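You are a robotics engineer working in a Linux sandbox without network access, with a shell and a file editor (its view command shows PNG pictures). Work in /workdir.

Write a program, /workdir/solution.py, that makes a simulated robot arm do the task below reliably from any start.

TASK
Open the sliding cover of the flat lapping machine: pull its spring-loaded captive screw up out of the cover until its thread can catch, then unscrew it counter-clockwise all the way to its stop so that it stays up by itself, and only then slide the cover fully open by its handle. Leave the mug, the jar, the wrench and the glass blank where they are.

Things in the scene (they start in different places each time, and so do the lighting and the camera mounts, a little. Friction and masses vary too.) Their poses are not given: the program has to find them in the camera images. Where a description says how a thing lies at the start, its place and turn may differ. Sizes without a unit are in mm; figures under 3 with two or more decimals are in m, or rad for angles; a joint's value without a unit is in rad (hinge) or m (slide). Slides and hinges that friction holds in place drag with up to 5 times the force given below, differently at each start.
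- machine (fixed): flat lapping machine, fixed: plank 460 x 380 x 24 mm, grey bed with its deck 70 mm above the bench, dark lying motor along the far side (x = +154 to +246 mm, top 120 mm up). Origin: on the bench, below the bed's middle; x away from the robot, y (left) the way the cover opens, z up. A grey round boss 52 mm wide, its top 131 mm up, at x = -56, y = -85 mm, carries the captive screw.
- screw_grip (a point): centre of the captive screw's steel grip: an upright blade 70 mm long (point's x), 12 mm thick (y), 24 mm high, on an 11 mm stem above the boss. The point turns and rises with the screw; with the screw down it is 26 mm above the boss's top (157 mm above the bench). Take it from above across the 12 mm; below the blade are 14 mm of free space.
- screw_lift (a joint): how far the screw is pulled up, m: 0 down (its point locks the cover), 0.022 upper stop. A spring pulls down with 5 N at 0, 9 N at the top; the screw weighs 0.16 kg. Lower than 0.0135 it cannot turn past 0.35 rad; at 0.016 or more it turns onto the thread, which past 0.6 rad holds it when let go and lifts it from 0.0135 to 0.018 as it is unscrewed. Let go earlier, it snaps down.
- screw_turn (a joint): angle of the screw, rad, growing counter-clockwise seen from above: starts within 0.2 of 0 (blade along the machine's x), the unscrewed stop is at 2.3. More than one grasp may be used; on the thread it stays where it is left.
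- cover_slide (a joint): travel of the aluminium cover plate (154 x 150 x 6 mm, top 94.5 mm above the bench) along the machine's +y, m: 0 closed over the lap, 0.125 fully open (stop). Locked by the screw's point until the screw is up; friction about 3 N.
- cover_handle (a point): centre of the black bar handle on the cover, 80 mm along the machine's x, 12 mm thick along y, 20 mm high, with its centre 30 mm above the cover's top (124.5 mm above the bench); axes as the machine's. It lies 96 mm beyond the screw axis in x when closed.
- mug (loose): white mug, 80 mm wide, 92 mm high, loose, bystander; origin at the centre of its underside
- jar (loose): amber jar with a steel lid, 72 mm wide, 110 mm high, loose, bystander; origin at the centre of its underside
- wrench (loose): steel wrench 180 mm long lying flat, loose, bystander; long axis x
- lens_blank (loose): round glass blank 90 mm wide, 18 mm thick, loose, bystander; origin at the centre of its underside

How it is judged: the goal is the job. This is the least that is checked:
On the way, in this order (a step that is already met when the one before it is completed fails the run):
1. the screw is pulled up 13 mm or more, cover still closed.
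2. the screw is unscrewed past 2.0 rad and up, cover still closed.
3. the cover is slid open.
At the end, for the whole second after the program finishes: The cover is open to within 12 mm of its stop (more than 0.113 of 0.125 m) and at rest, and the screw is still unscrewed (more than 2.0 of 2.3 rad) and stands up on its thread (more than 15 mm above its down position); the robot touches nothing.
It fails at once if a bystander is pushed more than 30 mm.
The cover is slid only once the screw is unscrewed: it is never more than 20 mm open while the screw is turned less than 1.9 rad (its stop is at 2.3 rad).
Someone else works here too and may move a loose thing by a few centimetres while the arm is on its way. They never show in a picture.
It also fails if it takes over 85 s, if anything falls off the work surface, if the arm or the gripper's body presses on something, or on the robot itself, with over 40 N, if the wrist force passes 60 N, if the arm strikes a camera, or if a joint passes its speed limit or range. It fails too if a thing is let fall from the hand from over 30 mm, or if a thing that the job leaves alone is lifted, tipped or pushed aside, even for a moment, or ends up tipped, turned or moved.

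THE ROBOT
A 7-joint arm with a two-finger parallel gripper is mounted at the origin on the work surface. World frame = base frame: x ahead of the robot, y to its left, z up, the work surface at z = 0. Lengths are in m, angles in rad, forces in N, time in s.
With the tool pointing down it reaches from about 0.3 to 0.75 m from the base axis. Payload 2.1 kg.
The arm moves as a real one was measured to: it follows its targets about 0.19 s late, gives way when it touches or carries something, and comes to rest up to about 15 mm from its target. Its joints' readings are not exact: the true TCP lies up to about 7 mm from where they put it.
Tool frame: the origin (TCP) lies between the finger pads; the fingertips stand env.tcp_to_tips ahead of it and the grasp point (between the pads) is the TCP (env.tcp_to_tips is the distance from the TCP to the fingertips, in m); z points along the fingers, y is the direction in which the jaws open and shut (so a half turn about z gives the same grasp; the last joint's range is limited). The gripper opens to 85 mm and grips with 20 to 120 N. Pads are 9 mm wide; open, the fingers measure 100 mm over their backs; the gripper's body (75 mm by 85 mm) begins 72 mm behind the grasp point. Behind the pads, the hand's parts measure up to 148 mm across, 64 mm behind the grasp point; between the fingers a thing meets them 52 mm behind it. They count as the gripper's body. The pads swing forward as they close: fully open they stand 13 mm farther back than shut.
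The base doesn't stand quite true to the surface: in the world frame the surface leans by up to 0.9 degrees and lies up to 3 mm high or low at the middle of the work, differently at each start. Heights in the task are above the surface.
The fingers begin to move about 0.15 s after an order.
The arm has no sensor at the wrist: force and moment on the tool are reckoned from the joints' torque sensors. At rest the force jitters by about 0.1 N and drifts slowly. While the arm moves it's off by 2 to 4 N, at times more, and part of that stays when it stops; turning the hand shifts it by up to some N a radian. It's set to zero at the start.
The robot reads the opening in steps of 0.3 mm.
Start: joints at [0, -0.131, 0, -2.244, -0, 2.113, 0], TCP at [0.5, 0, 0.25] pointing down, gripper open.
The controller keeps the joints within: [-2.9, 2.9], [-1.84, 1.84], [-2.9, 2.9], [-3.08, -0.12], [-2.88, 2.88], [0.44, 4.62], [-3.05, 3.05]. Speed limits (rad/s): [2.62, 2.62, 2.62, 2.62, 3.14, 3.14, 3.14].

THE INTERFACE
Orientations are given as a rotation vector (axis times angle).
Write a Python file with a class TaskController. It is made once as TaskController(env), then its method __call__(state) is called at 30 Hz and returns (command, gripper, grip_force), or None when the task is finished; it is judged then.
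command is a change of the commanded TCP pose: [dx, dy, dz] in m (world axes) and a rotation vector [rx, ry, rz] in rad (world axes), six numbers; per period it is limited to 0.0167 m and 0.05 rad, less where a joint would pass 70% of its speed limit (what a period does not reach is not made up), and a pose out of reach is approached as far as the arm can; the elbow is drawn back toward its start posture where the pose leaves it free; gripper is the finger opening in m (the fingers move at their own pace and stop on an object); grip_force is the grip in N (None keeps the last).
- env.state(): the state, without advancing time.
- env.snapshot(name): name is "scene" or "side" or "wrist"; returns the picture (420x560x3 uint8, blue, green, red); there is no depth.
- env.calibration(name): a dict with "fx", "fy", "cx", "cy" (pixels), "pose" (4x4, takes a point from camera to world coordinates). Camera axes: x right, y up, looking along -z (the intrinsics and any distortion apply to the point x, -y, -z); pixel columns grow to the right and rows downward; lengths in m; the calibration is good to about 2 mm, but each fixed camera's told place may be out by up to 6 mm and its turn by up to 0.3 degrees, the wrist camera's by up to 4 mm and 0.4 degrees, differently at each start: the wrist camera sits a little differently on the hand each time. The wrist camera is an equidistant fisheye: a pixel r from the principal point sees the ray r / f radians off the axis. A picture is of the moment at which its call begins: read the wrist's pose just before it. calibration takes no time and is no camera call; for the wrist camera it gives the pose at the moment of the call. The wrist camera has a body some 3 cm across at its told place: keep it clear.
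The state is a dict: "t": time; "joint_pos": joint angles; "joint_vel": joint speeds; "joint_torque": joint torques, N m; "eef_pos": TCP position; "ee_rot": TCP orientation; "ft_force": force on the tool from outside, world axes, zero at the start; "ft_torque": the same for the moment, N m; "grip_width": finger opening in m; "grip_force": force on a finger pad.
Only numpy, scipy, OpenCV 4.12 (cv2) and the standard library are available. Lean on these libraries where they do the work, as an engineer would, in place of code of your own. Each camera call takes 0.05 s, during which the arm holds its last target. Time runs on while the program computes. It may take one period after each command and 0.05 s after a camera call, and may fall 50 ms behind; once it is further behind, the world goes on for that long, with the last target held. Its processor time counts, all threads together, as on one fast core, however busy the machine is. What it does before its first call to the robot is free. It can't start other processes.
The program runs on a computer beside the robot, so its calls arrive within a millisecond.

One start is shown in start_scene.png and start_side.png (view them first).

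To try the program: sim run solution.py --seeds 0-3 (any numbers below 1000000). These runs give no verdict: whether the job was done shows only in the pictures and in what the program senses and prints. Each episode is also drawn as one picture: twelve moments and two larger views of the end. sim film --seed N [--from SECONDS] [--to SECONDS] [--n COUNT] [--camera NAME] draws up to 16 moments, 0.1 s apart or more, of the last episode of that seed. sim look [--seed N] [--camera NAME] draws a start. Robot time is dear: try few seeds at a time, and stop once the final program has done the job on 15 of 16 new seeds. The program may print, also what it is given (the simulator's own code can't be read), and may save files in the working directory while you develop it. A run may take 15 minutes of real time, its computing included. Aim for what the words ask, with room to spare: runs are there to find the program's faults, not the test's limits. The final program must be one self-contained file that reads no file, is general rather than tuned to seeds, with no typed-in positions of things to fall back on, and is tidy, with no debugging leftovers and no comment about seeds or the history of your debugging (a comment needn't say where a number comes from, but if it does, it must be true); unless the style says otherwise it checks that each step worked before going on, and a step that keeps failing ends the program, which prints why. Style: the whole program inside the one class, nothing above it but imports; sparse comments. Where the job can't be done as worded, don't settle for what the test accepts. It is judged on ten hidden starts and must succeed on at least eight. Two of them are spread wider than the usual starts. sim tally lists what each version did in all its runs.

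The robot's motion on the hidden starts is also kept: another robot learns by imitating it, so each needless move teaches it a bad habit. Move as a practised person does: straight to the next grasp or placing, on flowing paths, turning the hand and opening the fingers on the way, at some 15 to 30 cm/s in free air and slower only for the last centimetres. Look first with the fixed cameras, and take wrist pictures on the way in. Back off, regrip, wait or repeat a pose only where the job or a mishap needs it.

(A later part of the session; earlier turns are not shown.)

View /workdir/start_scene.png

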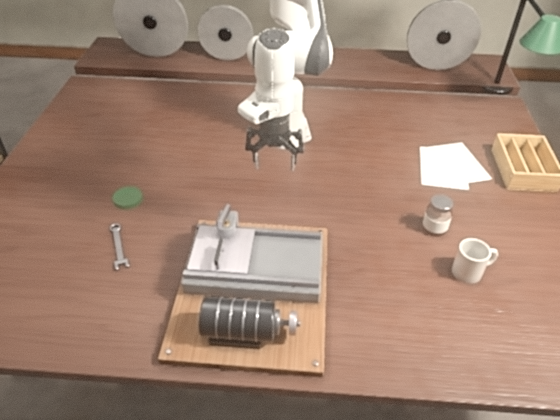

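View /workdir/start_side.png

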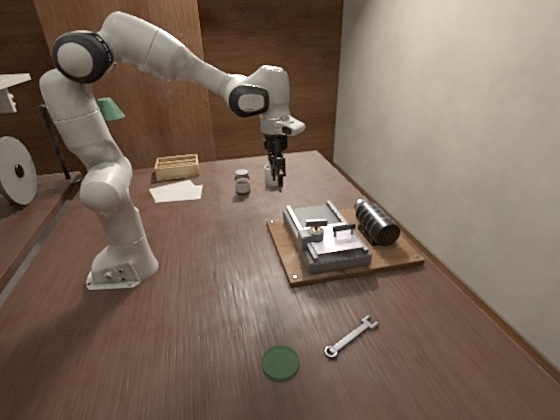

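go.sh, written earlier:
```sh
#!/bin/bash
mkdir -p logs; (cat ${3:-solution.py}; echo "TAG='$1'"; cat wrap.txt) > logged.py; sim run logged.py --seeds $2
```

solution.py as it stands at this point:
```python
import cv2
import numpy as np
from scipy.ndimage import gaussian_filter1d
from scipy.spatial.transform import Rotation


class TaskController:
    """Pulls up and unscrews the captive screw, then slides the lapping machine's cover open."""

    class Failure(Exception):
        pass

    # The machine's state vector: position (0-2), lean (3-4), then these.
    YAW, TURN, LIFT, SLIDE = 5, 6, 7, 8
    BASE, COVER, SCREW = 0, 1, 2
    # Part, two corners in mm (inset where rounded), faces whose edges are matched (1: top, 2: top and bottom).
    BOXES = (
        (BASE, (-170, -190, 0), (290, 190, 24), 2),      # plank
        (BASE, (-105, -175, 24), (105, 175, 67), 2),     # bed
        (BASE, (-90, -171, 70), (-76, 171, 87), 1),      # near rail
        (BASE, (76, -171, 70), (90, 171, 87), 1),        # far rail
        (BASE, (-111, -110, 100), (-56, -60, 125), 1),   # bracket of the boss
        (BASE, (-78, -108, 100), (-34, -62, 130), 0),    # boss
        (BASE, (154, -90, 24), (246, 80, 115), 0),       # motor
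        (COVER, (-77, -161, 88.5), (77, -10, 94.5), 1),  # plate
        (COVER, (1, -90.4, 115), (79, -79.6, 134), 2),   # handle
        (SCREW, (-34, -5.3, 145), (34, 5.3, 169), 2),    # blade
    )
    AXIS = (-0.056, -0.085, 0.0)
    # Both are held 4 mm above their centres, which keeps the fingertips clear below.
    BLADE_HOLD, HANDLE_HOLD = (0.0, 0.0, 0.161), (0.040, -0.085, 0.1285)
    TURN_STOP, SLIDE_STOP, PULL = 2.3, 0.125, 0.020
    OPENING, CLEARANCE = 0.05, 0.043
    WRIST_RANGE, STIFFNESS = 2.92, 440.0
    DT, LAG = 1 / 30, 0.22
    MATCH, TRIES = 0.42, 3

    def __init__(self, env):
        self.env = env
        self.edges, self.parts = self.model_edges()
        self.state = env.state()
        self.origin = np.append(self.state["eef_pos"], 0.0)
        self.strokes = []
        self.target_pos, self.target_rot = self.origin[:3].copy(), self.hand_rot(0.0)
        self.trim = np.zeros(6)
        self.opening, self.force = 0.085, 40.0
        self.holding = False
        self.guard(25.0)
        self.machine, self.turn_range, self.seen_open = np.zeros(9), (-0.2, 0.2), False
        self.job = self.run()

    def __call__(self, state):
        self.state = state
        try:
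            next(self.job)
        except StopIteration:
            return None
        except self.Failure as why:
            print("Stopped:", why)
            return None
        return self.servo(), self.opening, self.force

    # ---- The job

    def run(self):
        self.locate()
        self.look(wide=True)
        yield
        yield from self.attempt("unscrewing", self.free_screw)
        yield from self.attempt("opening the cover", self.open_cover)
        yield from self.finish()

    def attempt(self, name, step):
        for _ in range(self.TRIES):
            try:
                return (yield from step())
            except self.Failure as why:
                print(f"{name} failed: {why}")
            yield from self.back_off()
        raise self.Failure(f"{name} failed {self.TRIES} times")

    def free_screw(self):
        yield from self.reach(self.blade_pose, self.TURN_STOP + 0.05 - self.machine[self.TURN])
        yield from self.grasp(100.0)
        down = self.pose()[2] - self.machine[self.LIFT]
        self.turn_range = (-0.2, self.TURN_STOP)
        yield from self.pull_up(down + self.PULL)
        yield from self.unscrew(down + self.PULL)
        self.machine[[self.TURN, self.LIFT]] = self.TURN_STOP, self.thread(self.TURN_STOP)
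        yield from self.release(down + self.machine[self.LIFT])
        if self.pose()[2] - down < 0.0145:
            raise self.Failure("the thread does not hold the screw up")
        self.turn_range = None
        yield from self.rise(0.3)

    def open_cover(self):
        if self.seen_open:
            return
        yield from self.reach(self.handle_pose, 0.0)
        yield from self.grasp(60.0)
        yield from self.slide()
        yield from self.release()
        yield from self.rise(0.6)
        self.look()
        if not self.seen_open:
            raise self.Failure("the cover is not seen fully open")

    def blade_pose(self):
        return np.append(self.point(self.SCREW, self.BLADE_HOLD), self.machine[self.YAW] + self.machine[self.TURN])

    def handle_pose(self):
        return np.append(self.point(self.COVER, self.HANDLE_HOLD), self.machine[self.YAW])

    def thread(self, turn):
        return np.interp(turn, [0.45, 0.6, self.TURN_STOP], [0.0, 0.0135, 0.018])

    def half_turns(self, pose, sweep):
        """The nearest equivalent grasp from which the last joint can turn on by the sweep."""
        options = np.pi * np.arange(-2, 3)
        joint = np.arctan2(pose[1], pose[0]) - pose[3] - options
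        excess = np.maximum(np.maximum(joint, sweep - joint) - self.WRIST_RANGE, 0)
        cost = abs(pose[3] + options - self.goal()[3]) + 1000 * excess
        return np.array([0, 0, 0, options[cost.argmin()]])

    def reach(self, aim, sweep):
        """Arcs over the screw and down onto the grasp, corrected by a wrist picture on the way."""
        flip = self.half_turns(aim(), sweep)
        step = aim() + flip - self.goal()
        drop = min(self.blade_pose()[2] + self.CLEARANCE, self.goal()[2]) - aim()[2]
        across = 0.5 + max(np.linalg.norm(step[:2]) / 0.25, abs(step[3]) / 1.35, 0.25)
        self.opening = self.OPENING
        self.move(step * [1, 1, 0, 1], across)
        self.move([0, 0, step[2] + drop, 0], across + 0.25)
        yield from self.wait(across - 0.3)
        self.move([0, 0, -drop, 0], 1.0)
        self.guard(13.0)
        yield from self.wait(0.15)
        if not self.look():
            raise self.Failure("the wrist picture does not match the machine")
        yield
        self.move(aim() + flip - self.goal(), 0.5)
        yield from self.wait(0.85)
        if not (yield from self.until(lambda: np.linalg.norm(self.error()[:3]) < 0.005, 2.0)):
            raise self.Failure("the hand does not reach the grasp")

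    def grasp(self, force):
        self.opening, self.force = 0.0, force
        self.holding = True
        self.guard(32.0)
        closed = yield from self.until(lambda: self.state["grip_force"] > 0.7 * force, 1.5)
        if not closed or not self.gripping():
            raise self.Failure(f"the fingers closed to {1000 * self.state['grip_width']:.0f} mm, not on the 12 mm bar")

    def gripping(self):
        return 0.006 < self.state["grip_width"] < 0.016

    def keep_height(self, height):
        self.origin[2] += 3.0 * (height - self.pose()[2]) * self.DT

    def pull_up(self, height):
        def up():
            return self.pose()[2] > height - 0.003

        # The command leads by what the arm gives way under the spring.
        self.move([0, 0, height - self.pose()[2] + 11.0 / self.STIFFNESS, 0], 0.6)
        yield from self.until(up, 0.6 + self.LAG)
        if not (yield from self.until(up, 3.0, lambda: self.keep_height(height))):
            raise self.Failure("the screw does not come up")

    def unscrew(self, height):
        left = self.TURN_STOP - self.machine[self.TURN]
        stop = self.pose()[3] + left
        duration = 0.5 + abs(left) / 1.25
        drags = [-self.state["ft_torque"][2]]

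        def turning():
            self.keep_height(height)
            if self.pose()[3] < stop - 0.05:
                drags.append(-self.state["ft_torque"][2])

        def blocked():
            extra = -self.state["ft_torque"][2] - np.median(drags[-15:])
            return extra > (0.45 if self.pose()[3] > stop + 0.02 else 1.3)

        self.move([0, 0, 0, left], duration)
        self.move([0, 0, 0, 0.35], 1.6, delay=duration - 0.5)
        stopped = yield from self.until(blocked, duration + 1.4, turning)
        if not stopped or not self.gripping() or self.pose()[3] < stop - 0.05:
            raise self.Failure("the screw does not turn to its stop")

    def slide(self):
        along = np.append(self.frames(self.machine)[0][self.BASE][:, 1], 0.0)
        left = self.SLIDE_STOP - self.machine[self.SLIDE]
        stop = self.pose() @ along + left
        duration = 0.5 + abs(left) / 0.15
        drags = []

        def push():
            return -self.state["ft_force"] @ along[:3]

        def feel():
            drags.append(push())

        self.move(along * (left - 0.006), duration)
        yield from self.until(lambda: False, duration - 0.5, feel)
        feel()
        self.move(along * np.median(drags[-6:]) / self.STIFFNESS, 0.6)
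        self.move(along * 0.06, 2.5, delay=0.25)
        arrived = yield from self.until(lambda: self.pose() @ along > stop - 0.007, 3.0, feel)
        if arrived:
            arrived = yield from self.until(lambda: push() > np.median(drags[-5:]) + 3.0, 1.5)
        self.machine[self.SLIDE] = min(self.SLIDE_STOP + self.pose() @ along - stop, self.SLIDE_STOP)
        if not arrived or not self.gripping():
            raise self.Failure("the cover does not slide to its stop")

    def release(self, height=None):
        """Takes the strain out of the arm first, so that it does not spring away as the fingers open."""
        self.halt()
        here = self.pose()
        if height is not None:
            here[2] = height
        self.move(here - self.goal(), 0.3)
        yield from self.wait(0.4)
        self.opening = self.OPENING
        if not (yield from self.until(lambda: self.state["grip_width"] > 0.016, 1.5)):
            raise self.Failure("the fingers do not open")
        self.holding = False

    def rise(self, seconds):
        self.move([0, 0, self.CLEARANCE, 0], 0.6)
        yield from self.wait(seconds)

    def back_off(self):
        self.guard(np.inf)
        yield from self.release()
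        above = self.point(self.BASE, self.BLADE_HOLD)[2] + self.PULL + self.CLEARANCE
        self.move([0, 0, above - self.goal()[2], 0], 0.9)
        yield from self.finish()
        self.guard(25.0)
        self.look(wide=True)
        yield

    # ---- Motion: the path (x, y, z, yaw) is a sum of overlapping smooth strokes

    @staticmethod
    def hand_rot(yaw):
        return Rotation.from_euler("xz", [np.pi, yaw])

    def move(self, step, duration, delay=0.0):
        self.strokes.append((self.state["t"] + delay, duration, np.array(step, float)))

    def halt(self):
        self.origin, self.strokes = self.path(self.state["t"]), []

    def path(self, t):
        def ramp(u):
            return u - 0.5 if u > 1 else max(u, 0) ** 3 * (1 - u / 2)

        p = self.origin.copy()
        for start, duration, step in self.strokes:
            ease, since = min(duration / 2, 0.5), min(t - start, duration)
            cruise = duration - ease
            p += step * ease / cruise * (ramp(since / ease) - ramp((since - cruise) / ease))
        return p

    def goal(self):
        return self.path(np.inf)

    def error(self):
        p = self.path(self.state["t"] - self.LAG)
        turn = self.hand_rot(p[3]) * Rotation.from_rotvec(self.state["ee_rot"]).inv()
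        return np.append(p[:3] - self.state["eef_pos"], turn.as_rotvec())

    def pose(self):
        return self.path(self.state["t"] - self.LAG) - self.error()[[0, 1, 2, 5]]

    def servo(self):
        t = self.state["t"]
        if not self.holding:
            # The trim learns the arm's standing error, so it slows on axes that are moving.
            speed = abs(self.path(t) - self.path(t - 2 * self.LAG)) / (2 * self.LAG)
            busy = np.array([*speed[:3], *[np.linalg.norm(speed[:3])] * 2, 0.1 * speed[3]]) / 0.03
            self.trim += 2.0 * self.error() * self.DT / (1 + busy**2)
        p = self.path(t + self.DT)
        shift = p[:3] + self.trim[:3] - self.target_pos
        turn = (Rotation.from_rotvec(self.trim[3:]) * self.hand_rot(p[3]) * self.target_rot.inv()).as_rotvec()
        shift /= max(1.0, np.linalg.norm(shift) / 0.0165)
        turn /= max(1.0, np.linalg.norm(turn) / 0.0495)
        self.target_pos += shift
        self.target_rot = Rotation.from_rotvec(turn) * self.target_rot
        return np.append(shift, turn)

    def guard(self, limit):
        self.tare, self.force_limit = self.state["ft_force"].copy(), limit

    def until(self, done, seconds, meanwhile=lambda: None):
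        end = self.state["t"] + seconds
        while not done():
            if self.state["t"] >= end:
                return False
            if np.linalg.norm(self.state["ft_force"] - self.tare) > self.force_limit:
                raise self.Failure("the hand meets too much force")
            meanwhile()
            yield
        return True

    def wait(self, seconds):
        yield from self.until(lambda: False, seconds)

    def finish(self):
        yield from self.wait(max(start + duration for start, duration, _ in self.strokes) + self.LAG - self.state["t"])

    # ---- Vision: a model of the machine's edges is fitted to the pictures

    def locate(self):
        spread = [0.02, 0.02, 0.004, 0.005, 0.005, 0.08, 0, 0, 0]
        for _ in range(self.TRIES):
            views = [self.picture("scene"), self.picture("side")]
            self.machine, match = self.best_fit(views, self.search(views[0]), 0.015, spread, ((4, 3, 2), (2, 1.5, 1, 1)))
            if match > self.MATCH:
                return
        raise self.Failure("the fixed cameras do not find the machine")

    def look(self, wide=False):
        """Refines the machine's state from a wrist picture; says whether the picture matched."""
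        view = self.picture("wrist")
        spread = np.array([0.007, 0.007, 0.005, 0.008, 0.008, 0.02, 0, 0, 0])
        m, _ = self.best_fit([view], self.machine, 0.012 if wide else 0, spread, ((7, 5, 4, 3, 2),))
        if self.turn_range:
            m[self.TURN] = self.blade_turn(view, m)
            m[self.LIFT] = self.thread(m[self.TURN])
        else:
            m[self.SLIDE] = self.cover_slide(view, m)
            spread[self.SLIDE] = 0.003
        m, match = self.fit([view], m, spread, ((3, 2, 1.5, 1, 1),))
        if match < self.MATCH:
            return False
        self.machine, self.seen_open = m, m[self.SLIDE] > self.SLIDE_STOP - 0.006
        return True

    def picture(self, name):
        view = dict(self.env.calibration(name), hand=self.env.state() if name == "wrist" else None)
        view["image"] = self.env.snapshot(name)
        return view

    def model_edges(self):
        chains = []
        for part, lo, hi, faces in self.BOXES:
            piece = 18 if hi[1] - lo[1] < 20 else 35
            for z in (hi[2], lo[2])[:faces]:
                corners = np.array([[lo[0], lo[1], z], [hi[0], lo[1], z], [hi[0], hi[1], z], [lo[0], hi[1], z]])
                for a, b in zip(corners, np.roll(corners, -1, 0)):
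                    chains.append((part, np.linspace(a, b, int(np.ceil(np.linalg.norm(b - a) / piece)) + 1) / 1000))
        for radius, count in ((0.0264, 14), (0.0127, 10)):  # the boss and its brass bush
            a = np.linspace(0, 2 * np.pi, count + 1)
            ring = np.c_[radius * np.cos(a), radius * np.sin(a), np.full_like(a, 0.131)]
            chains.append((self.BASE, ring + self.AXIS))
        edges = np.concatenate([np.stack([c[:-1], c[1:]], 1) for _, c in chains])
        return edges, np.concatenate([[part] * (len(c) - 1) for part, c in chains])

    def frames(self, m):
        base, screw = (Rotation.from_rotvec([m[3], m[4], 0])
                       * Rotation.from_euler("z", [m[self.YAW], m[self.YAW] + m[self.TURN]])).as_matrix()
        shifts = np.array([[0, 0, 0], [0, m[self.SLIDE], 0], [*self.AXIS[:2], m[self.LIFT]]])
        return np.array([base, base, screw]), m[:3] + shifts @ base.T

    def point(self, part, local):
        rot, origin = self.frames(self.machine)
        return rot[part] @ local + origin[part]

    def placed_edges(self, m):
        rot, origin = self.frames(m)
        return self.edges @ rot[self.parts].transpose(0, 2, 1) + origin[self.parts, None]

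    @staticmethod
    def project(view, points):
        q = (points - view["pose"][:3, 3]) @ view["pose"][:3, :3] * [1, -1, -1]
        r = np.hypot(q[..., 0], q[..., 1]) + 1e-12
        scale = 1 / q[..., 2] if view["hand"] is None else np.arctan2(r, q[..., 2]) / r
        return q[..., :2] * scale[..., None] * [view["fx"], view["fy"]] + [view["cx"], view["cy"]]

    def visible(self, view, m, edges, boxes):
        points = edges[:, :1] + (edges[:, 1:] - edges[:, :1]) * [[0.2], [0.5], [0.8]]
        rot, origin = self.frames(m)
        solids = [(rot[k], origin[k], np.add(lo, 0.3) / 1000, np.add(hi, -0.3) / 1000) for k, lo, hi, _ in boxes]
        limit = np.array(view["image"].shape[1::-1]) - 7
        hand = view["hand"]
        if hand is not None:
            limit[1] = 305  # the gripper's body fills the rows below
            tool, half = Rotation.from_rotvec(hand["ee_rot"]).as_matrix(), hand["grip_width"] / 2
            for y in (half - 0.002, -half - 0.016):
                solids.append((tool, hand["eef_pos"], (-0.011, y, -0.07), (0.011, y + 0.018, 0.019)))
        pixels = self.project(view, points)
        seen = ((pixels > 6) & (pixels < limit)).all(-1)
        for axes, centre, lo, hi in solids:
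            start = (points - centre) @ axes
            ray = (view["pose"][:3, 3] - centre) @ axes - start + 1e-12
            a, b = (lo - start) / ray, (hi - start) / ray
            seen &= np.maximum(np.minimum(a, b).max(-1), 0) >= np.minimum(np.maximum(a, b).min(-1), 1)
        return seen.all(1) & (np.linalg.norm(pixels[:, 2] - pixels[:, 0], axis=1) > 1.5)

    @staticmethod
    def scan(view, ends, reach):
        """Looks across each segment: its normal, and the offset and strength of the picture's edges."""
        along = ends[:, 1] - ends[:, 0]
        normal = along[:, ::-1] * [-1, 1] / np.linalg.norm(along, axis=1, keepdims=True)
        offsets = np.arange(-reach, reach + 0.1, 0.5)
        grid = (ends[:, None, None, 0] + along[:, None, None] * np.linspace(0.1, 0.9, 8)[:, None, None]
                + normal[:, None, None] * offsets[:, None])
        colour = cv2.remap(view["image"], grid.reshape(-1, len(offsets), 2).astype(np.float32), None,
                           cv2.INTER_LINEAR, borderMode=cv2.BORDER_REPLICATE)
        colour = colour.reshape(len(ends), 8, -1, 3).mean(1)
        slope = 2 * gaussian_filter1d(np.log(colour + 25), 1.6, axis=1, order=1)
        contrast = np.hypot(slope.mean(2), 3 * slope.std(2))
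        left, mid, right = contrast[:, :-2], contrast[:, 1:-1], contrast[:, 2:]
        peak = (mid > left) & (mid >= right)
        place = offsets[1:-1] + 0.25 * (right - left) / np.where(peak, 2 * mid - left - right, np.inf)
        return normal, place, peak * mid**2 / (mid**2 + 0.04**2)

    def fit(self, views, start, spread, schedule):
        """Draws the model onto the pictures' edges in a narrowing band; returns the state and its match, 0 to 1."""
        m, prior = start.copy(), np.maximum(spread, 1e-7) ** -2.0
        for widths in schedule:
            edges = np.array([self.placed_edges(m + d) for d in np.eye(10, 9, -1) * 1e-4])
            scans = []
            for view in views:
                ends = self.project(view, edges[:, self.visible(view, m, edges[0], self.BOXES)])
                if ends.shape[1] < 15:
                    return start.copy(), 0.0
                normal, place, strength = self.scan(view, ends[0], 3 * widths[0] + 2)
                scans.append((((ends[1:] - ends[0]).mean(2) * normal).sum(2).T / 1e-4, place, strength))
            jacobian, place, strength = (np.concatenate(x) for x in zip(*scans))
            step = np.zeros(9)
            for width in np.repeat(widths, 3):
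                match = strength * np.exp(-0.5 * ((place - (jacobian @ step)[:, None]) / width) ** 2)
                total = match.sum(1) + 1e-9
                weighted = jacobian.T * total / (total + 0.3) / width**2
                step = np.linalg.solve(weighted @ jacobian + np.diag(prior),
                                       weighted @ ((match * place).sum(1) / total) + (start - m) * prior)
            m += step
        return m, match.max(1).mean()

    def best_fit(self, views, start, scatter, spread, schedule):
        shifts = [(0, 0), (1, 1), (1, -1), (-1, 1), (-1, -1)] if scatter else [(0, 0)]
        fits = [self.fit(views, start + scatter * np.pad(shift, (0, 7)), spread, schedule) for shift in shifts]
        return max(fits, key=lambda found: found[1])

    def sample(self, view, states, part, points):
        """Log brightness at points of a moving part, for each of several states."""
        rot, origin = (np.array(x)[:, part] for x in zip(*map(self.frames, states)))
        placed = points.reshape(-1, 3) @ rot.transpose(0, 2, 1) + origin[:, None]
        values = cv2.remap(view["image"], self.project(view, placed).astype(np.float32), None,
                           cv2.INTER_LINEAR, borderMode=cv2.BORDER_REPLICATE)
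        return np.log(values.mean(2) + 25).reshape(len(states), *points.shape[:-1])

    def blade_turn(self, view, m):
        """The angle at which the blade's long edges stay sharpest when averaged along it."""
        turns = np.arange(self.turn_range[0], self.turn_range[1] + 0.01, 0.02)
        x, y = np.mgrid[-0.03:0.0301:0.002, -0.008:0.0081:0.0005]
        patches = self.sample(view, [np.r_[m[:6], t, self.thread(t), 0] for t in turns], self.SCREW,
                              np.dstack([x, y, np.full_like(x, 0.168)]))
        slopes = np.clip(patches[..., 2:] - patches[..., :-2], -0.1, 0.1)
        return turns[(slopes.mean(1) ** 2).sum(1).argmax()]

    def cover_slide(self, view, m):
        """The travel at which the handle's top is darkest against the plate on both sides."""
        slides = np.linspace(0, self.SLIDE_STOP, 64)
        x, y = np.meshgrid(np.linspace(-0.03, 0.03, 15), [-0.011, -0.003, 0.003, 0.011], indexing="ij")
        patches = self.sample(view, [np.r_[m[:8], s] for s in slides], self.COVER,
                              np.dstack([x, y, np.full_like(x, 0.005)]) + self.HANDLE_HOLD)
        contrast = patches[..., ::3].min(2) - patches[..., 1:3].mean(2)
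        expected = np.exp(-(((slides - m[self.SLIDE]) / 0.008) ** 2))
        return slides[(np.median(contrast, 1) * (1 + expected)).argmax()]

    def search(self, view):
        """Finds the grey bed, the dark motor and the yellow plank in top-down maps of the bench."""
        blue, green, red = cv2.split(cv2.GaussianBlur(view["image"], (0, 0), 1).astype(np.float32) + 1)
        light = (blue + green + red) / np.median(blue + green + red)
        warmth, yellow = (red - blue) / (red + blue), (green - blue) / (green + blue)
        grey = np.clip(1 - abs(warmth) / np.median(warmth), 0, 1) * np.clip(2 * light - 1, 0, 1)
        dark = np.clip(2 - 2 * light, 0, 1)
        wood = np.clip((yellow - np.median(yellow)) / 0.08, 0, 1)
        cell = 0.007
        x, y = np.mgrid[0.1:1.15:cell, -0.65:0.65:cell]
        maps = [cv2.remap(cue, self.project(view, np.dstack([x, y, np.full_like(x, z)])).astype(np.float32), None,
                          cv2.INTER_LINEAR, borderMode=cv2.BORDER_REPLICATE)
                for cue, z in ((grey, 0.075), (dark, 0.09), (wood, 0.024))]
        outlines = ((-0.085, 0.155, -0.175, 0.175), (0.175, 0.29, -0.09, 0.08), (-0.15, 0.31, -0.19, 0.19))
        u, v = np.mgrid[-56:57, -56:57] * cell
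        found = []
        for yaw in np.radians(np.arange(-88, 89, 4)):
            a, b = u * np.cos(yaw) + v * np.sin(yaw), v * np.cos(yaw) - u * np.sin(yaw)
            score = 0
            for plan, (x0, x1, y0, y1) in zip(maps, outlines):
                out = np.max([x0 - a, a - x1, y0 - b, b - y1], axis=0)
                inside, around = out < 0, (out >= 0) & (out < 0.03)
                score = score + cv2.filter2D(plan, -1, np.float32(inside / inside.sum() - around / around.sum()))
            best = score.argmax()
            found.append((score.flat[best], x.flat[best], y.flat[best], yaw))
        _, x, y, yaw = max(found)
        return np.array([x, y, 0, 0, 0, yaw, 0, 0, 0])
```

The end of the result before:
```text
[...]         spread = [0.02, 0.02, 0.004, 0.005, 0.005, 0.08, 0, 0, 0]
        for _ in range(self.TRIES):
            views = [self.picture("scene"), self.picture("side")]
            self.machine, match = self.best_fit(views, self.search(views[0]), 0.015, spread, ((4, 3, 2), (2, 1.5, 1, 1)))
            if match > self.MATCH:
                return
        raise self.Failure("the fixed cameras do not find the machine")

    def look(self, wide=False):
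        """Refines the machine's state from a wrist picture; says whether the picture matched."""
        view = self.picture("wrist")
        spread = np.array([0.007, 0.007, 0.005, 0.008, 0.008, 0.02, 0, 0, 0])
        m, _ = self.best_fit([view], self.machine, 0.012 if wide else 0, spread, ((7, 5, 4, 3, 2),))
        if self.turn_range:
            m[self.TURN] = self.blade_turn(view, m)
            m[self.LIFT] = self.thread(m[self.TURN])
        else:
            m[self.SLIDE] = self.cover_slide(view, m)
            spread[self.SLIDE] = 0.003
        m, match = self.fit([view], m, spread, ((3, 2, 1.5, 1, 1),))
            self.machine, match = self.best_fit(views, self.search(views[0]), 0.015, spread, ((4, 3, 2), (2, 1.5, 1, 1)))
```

```bash
cd /workdir; python3 - <<'E'
s=open('solution.py').read()
def rep(a,b):
    global s
    assert s.count(a)==1,a
    s=s.replace(a,b)
rep("self.TURN_STOP + 0.05 - self.machine","self.TURN_STOP + 0.13 - self.machine")
rep("""        self.locate()
        self.look(wide=True)""","""        self.locate()
        self.look()""")
rep("""        self.look(wide=True)""","""        self.unsure = True
        self.look()""")
rep("def look(self, wide=False):","def look(self):")
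rep("0.012 if wide else 0","0.012 if self.unsure else 0")
rep("        self.machine, self.turn_range, self.seen_open = np.zeros(9), (-0.2, 0.2), False\n","        self.machine, self.unsure, self.seen_open = np.zeros(9), True, False\n        self.turn_range = (-0.2, 0.2)  # None once the screw is unscrewed\n")
rep("        self.machine, self.seen_open = m, m[self.SLIDE] > self.SLIDE_STOP - 0.006\n","        self.machine, self.unsure = m, False\n        self.seen_open = m[self.SLIDE] > self.SLIDE_STOP - 0.006\n")
rep("""            self.machine, match = self.best_fit(views, self.search(views[0]), 0.015, spread, ((4, 3, 2), (2, 1.5, 1, 1)))
""","""            rough = self.search(views[0])
            self.machine, match = self.best_fit(views, rough, 0.015, spread, ((4, 3, 2), (2, 1.5, 1, 1)))
""")
rep("""        return turns[(slopes.mean(1) ** 2).sum(1).argmax()]
""","""        sharpness = (slopes.mean(1) ** 2).sum(1)
        return turns[sharpness.argmax()] if sharpness.max() > 0.02 else m[self.TURN]
""")
open('solution.py','w').write(s)
E
awk 'length>120' solution.py; ./go.sh h 100-107 | grep -v drawn; python3 summ.py logs/h_*
```

View /workdir/a.png

```text
seed 100: ran (14.03 s, 0.35 s of it while the program computed)
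  peaks (forces smoothed over 0.04 s; joint_speed as a share of its limit): {'wrist_N': 11.17, 'joint_speed': 0.47}
  printed:
    logs/h_0616_0523.pkl
seed 101: ran (16.02 s, 0.37 s of it while the program computed)
  peaks (forces smoothed over 0.04 s; joint_speed as a share of its limit): {'wrist_N': 13.4, 'joint_speed': 0.4}
  printed:
    logs/h_0586_0487.pkl
seed 102: ran (15.12 s, 0.33 s of it while the program computed)
  peaks (forces smoothed over 0.04 s; joint_speed as a share of its limit): {'wrist_N': 14.85, 'joint_speed': 0.43}
  printed:
    logs/h_0495_0444.pkl
seed 103: ran (15.17 s, 0.35 s of it while the program computed)
  peaks (forces smoothed over 0.04 s; joint_speed as a share of its limit): {'wrist_N': 11.66, 'joint_speed': 0.43}
  printed:
    logs/h_0517_0402.pkl
seed 104: ran (13.87 s, 0.32 s of it while the program computed)
  peaks (forces smoothed over 0.04 s; joint_speed as a share of its limit): {'wrist_N': 10.86, 'joint_speed': 0.45}
  printed:
    logs/h_0575_0534.pkl
seed 105: ran (15.37 s, 0.36 s of it while the program computed)
  peaks (forces smoothed over 0.04 s; joint_speed as a share of its limit): {'wrist_N': 13.12, 'joint_speed': 0.43}
  printed:
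    logs/h_0651_0555.pkl
seed 106: ran (15.6 s, 0.32 s of it while the program computed)
  peaks (forces smoothed over 0.04 s; joint_speed as a share of its limit): {'wrist_N': 11.03, 'joint_speed': 0.4}
  printed:
    logs/h_0558_0395.pkl
seed 107: ran (15.42 s, 0.33 s of it while the program computed)
  peaks (forces smoothed over 0.04 s; joint_speed as a share of its limit): {'wrist_N': 10.44, 'joint_speed': 0.43}
  printed:
    logs/h_0636_0431.pkl
8 run
h_0495_0444 T 13.7 yaw -0.29 turn0 0.08/0.08 match [0.75 0.75 0.74 0.7 ] gerr [ 0. -1. -3.] [-0. -1.  1.] lift 17.7-22.2 held 17.0 ang 2.36 Tz -1.02 trav 126.5 seen 125.8 end [  2.28  16.78 126.17] q7 -2.36 0.27 dur 0.7 2.5 1.6 Ffree 3.4 cpu 19
h_0517_0402 T 13.7 yaw -0.32 turn0 0.14/0.14 match [0.72 0.71 0.71 0.67] gerr [ 1.  1. -3.] [-0.  0.  1.] lift 17.3-20.5 held 16.8 ang 2.35 Tz -0.45 trav 125.1 seen 125.7 end [  2.29  17.4  125.94] q7 -2.41 0.22 dur 0.7 2.4 1.6 Ffree 4.9 cpu 17
h_0558_0395 T 14.2 yaw 0.30 turn0 0.18/0.18 match [0.74 0.71 0.77 0.69] gerr [-2. -1. -0.] [-1.  0.  3.] lift 17.6-20.8 held 16.5 ang 2.34 Tz -1.00 trav 126.1 seen 125.9 end [  2.3   15.26 126.3 ] q7 -0.56 2.29 dur 0.7 2.5 1.9 Ffree 7.1 cpu 18
h_0575_0534 T 12.4 yaw -0.46 turn0 -0.04/-0.04 match [0.73 0.68 0.82 0.76] gerr [-1. -0. -2.] [0. 1. 3.] lift 17.3-20.6 held 17.0 ang 2.37 Tz -0.88 trav 124.4 seen 125.2 end [  2.3   18.   125.38] q7 -2.78 0.47 dur 0.7 2.7 1.6 Ffree 5.0 cpu 14
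h_0586_0487 T 14.6 yaw 0.45 turn0 -0.10/-0.08 match [0.83 0.77 0.78 0.69] gerr [-2. -2. -0.] [-0.  1.  4.] lift 17.5-20.6 held 16.3 ang 2.33 Tz -0.41 trav 126.3 seen 125.8 end [  2.27  16.81 126.3 ] q7 -0.54 2.57 dur 0.7 2.6 2.1 Ffree 6.8 cpu 20
h_0616_0523 T 12.6 yaw -0.67 turn0 0.20/0.18 match [0.71 0.62 0.78 0.76] gerr [-2.  1. -2.] [ 0. -0.  3.] lift 17.4-20.8 held 16.9 ang 2.35 Tz -0.81 trav 125.5 seen 125.7 end [  2.3   18.   125.67] q7 -2.61 0.47 dur 0.7 2.5 2.0 Ffree 7.3 cpu 14
h_0636_0431 T 14.0 yaw -0.00 turn0 -0.00/0.00 match [0.57 0.73 0.79 0.7 ] gerr [-3.  0. -1.] [-2. -1.  2.] lift 17.3-20.4 held 16.6 ang 2.34 Tz -0.18 trav 125.7 seen 125.9 end [  2.33  16.66 125.95] q7 -2.62 0.00 dur 0.7 2.5 1.8 Ffree 6.2 cpu 19
h_0651_0555 T 13.9 yaw 0.09 turn0 -0.04/-0.04 match [0.79 0.74 0.75 0.67] gerr [-2.  3. -1.] [-2.  0.  1.] lift 18.0-19.5 held 16.6 ang 2.36 Tz -0.50 trav 125.5 seen 125.8 end [  2.29  17.48 125.91] q7 -2.54 0.07 dur 0.7 2.6 1.8 Ffree 7.9 cpu 15
```

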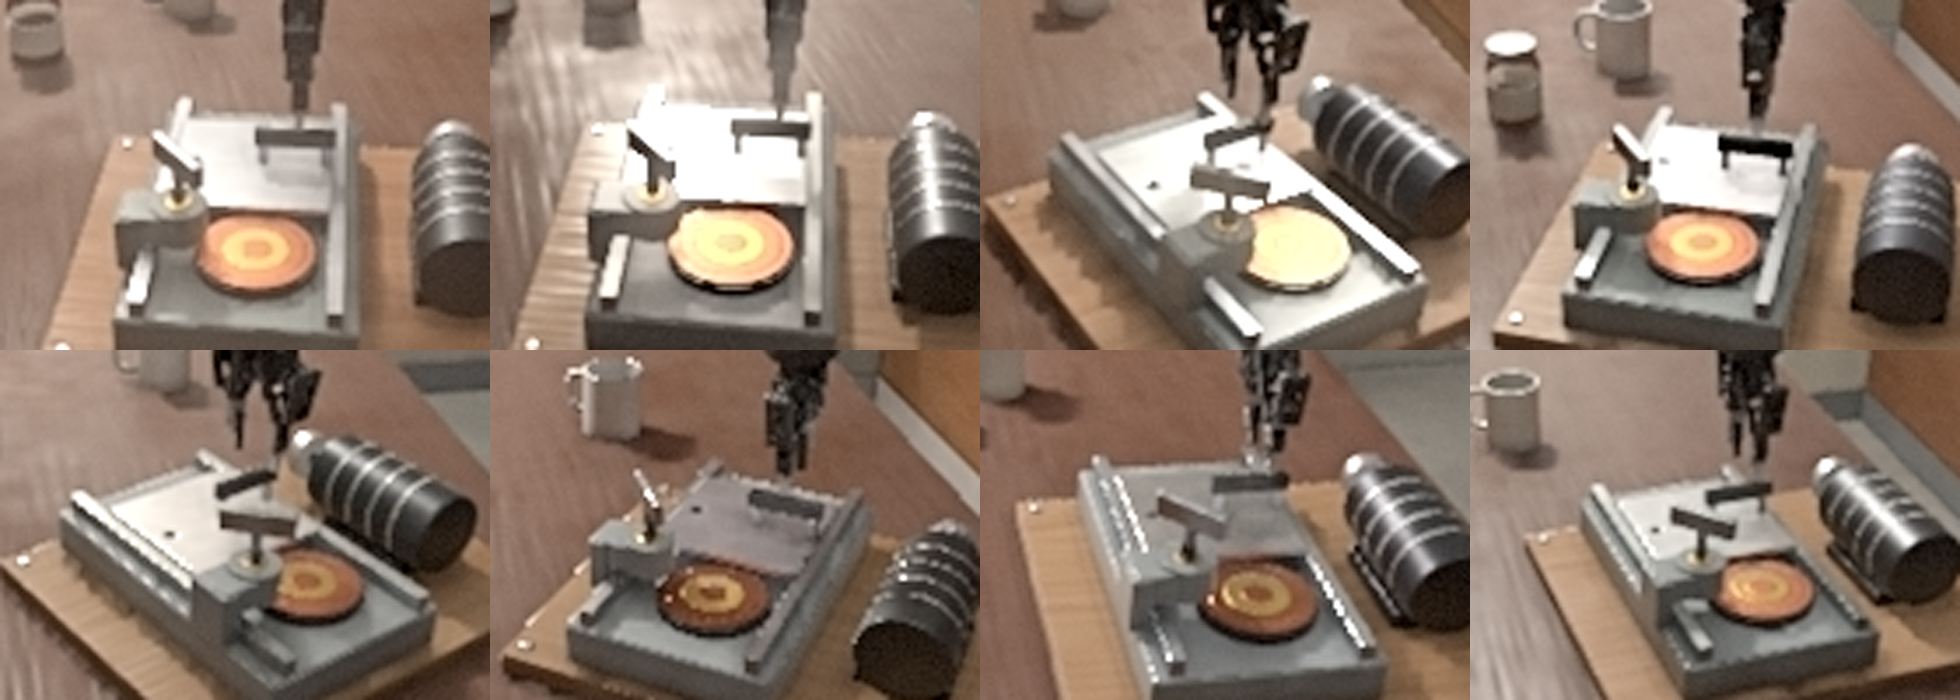

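```bash
cd /workdir; sim run solution.py --seeds 200-207; python3 - <<'E'
import glob,cv2,numpy as np
fs=[sorted(glob.glob(f'pics/film_*_{s}.png'))[-1] for s in range(200,208)]
ims=[cv2.resize(cv2.imread(f)[675:],None,fx=.85,fy=.85,interpolation=cv2.INTER_AREA) for f in fs]
cv2.imwrite('a.png',np.vstack([np.hstack(ims[i:i+2]) for i in range(0,8,2)]))
E
cat > clr.py <<'E'
import pickle,glob,numpy as np
from scipy.spatial.transform import Rotation as R
from solution import TaskController as T
class Env:
    def state(s): return {'eef_pos':np.zeros(3),'ft_force':np.zeros(3)}
c=T(Env())
for f in sorted(glob.glob('logs/h_*')):
    L,P=pickle.load(open(f,'rb')); best={}; vmax=0
    for a,b in zip(L,L[1:]): vmax=max(vmax,np.linalg.norm(b['eef_pos']-a['eef_pos'])/(b['t']-a['t']))
    for r in L:
        if r['grip_width']<.045 or not('reach' in r['phase'] or 'rise' in r['phase']): continue
        w=r['grip_width']/2
        pts=np.array([[x,s*y,z] for x in(-.006,.006) for s in(-1,1) for y in(w,w+.008) for z in np.arange(.019,-.03,-.004)])
        W=R.from_rotvec(r['ee_rot']).apply(pts)+r['eef_pos']; rot,o=c.frames(r['machine'])
        for n,(k,lo,hi,_) in zip('plank bed r r bracket boss motor plate handle blade'.split(),c.BOXES):
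            q=(W-o[k])@rot[k]*1000; d=np.linalg.norm(np.maximum(np.maximum(lo-q,q-hi),0),axis=1).min()
            best[n]=min(best.get(n,999),d)
    print(f,{k:round(float(best[k]),1) for k in('blade','boss','handle','plate')},round(vmax,2))
E
python3 clr.py; sim tally
```

View /workdir/a.png

```text
seed 200: ran (14.79 s, 0.36 s of it while the program computed)
  peaks (forces smoothed over 0.04 s; joint_speed as a share of its limit): {'wrist_N': 14.11, 'joint_speed': 0.43}
seed 201: ran (13.47 s, 0.34 s of it while the program computed)
  peaks (forces smoothed over 0.04 s; joint_speed as a share of its limit): {'wrist_N': 12.77, 'joint_speed': 0.44}
seed 202: ran (15.41 s, 0.34 s of it while the program computed)
  peaks (forces smoothed over 0.04 s; joint_speed as a share of its limit): {'wrist_N': 12.18, 'joint_speed': 0.43}
seed 203: ran (13.88 s, 0.35 s of it while the program computed)
  peaks (forces smoothed over 0.04 s; joint_speed as a share of its limit): {'wrist_N': 13.6, 'joint_speed': 0.46}
seed 204: ran (14.76 s, 0.33 s of it while the program computed)
  peaks (forces smoothed over 0.04 s; joint_speed as a share of its limit): {'wrist_N': 10.83, 'joint_speed': 0.42}
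seed 205: ran (15.37 s, 0.34 s of it while the program computed)
  peaks (forces smoothed over 0.04 s; joint_speed as a share of its limit): {'wrist_N': 10.96, 'joint_speed': 0.43}
seed 206: ran (15.12 s, 0.28 s of it while the program computed)
  peaks (forces smoothed over 0.04 s; joint_speed as a share of its limit): {'wrist_N': 14.37, 'joint_speed': 0.43}
seed 207: ran (14.9 s, 0.33 s of it while the program computed)
  peaks (forces smoothed over 0.04 s; joint_speed as a share of its limit): {'wrist_N': 12.65, 'joint_speed': 0.43}
seed 200 drawn, picture: /workdir/pics/film_43_200.png
seed 201 drawn, picture: /workdir/pics/film_43_201.png
seed 202 drawn, picture: /workdir/pics/film_43_202.png
seed 203 drawn, picture: /workdir/pics/film_43_203.png
seed 204 drawn, picture: /workdir/pics/film_43_204.png
seed 205 drawn, picture: /workdir/pics/film_43_205.png
seed 206 drawn, picture: /workdir/pics/film_43_206.png
seed 207 drawn, picture: /workdir/pics/film_43_207.png
8 run
logs/h_0495_0444.pkl {'blade': 15.4, 'boss': 15.8, 'handle': 15.8, 'plate': 13.2} 0.28
logs/h_0517_0402.pkl {'blade': 15.8, 'boss': 15.4, 'handle': 17.0, 'plate': 13.6} 0.28
logs/h_0558_0395.pkl {'blade': 14.5, 'boss': 12.3, 'handle': 16.0, 'plate': 11.2} 0.18
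logs/h_0575_0534.pkl {'blade': 12.1, 'boss': 13.9, 'handle': 16.3, 'plate': 11.9} 0.18
logs/h_0586_0487.pkl {'blade': 12.7, 'boss': 12.7, 'handle': 15.8, 'plate': 10.8} 0.18
logs/h_0616_0523.pkl {'blade': 14.3, 'boss': 14.0, 'handle': 15.0, 'plate': 12.6} 0.18
logs/h_0636_0431.pkl {'blade': 15.2, 'boss': 12.9, 'handle': 16.6, 'plate': 13.7} 0.27
logs/h_0651_0555.pkl {'blade': 16.4, 'boss': 13.6, 'handle': 15.5, 'plate': 13.8} 0.22
version 1, probe.py: 16 runs, on seeds 0-15; peak wrist force 0 N, highest fall 0 mm, largest shift of a thing to be left alone 0 mm
version 2, logged.py: 1 runs, on seeds 2; peak wrist force 11 N, highest fall 0 mm, largest shift of a thing to be left alone 0 mm
version 3, logged.py: 4 runs, on seeds 12-15; peak wrist force 18 N, highest fall 0 mm, largest shift of a thing to be left alone 0 mm
version 4, logged.py: 4 runs, on seeds 4-7; peak wrist force 19 N, highest fall 0 mm, largest shift of a thing to be left alone 0 mm
version 5, logged.py: 1 runs, on seeds 20; peak wrist force 19 N, highest fall 0 mm, largest shift of a thing to be left alone 0 mm
version 6, logged.py: 1 runs, on seeds 21; peak wrist force 33 N, highest fall 0 mm, largest shift of a thing to be left alone 0 mm
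version 7, logged.py: 8 runs, on seeds 100-107; peak wrist force 15 N, highest fall 0 mm, largest shift of a thing to be left alone 0 mm
version 8, solution.py as it stands: 8 runs, on seeds 200-207; peak wrist force 14 N, highest fall 0 mm, largest shift of a thing to be left alone 0 mm
```

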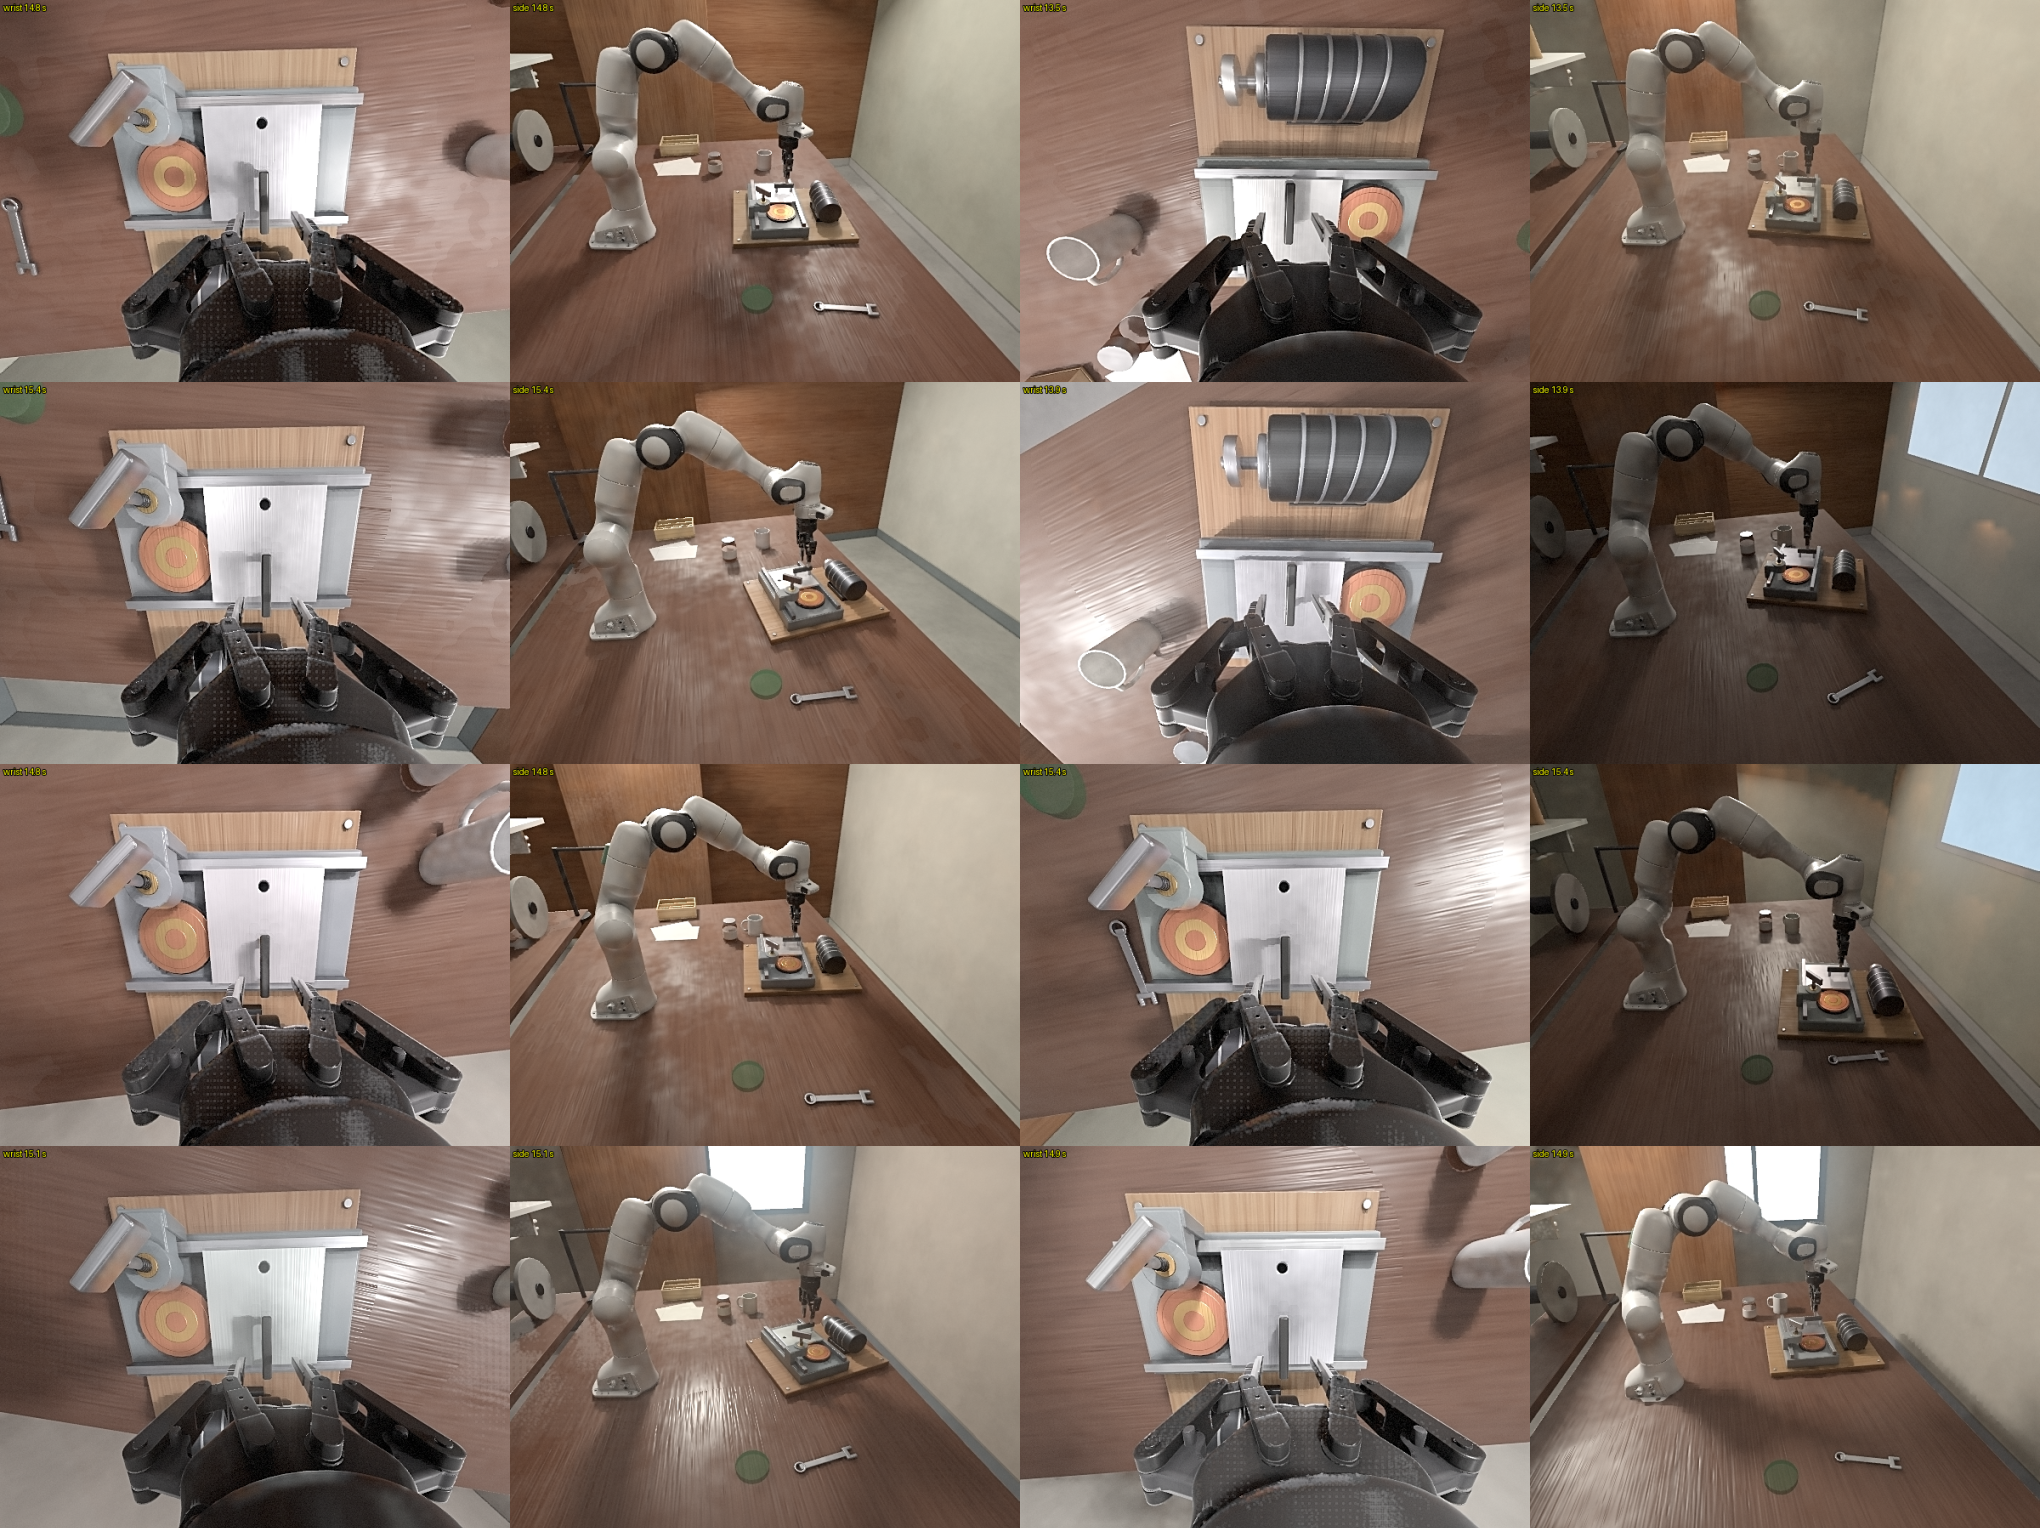

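```bash
cd /workdir; cat > m.py <<'E'
import pickle,glob,numpy as np
from solution import TaskController as T
class Env:
    def state(s): return {'eef_pos':np.zeros(3),'ft_force':np.zeros(3)}
c=T(Env()); q=[]
for f in sorted(glob.glob('logs/*')):
    L,P=pickle.load(open(f,'rb')); V=[P[0][2],P[1][2]]
    q.append(c.best_fit(V,c.search(V[0]),.015,[0.02, 0.02, 0.004, 0.005, 0.005, 0.08, 0, 0, 0],((4, 3, 2), (2, 1.5, 1, 1)))[1])
print(np.round(sorted(q),2))
E
python3 m.py; grep -n "print\|_sc\b\|open(\|seed" solution.py; python3 -m pyflakes solution.py 2>&1 | head -3; mkdir -p dev; mv *.npy *.pkl a.png b.png ba.py bl.py clr.py dev.py dev2.py fault.py fit.py go.sh logged.py m.py off*.py pics.py probe.py show.py summ.py t7.py v.py wrap.txt data logs dev/; ls
```

```text
[0.53 0.53 0.55 0.59 0.59 0.61 0.62 0.64 0.64 0.65 0.66 0.66 0.66 0.66
 0.67 0.68 0.69 0.71 0.71]
60:            print("Stopped:", why)
79:                print(f"{name} failed: {why}")
dev
pics
solution.py
start_scene.png
start_side.png
```

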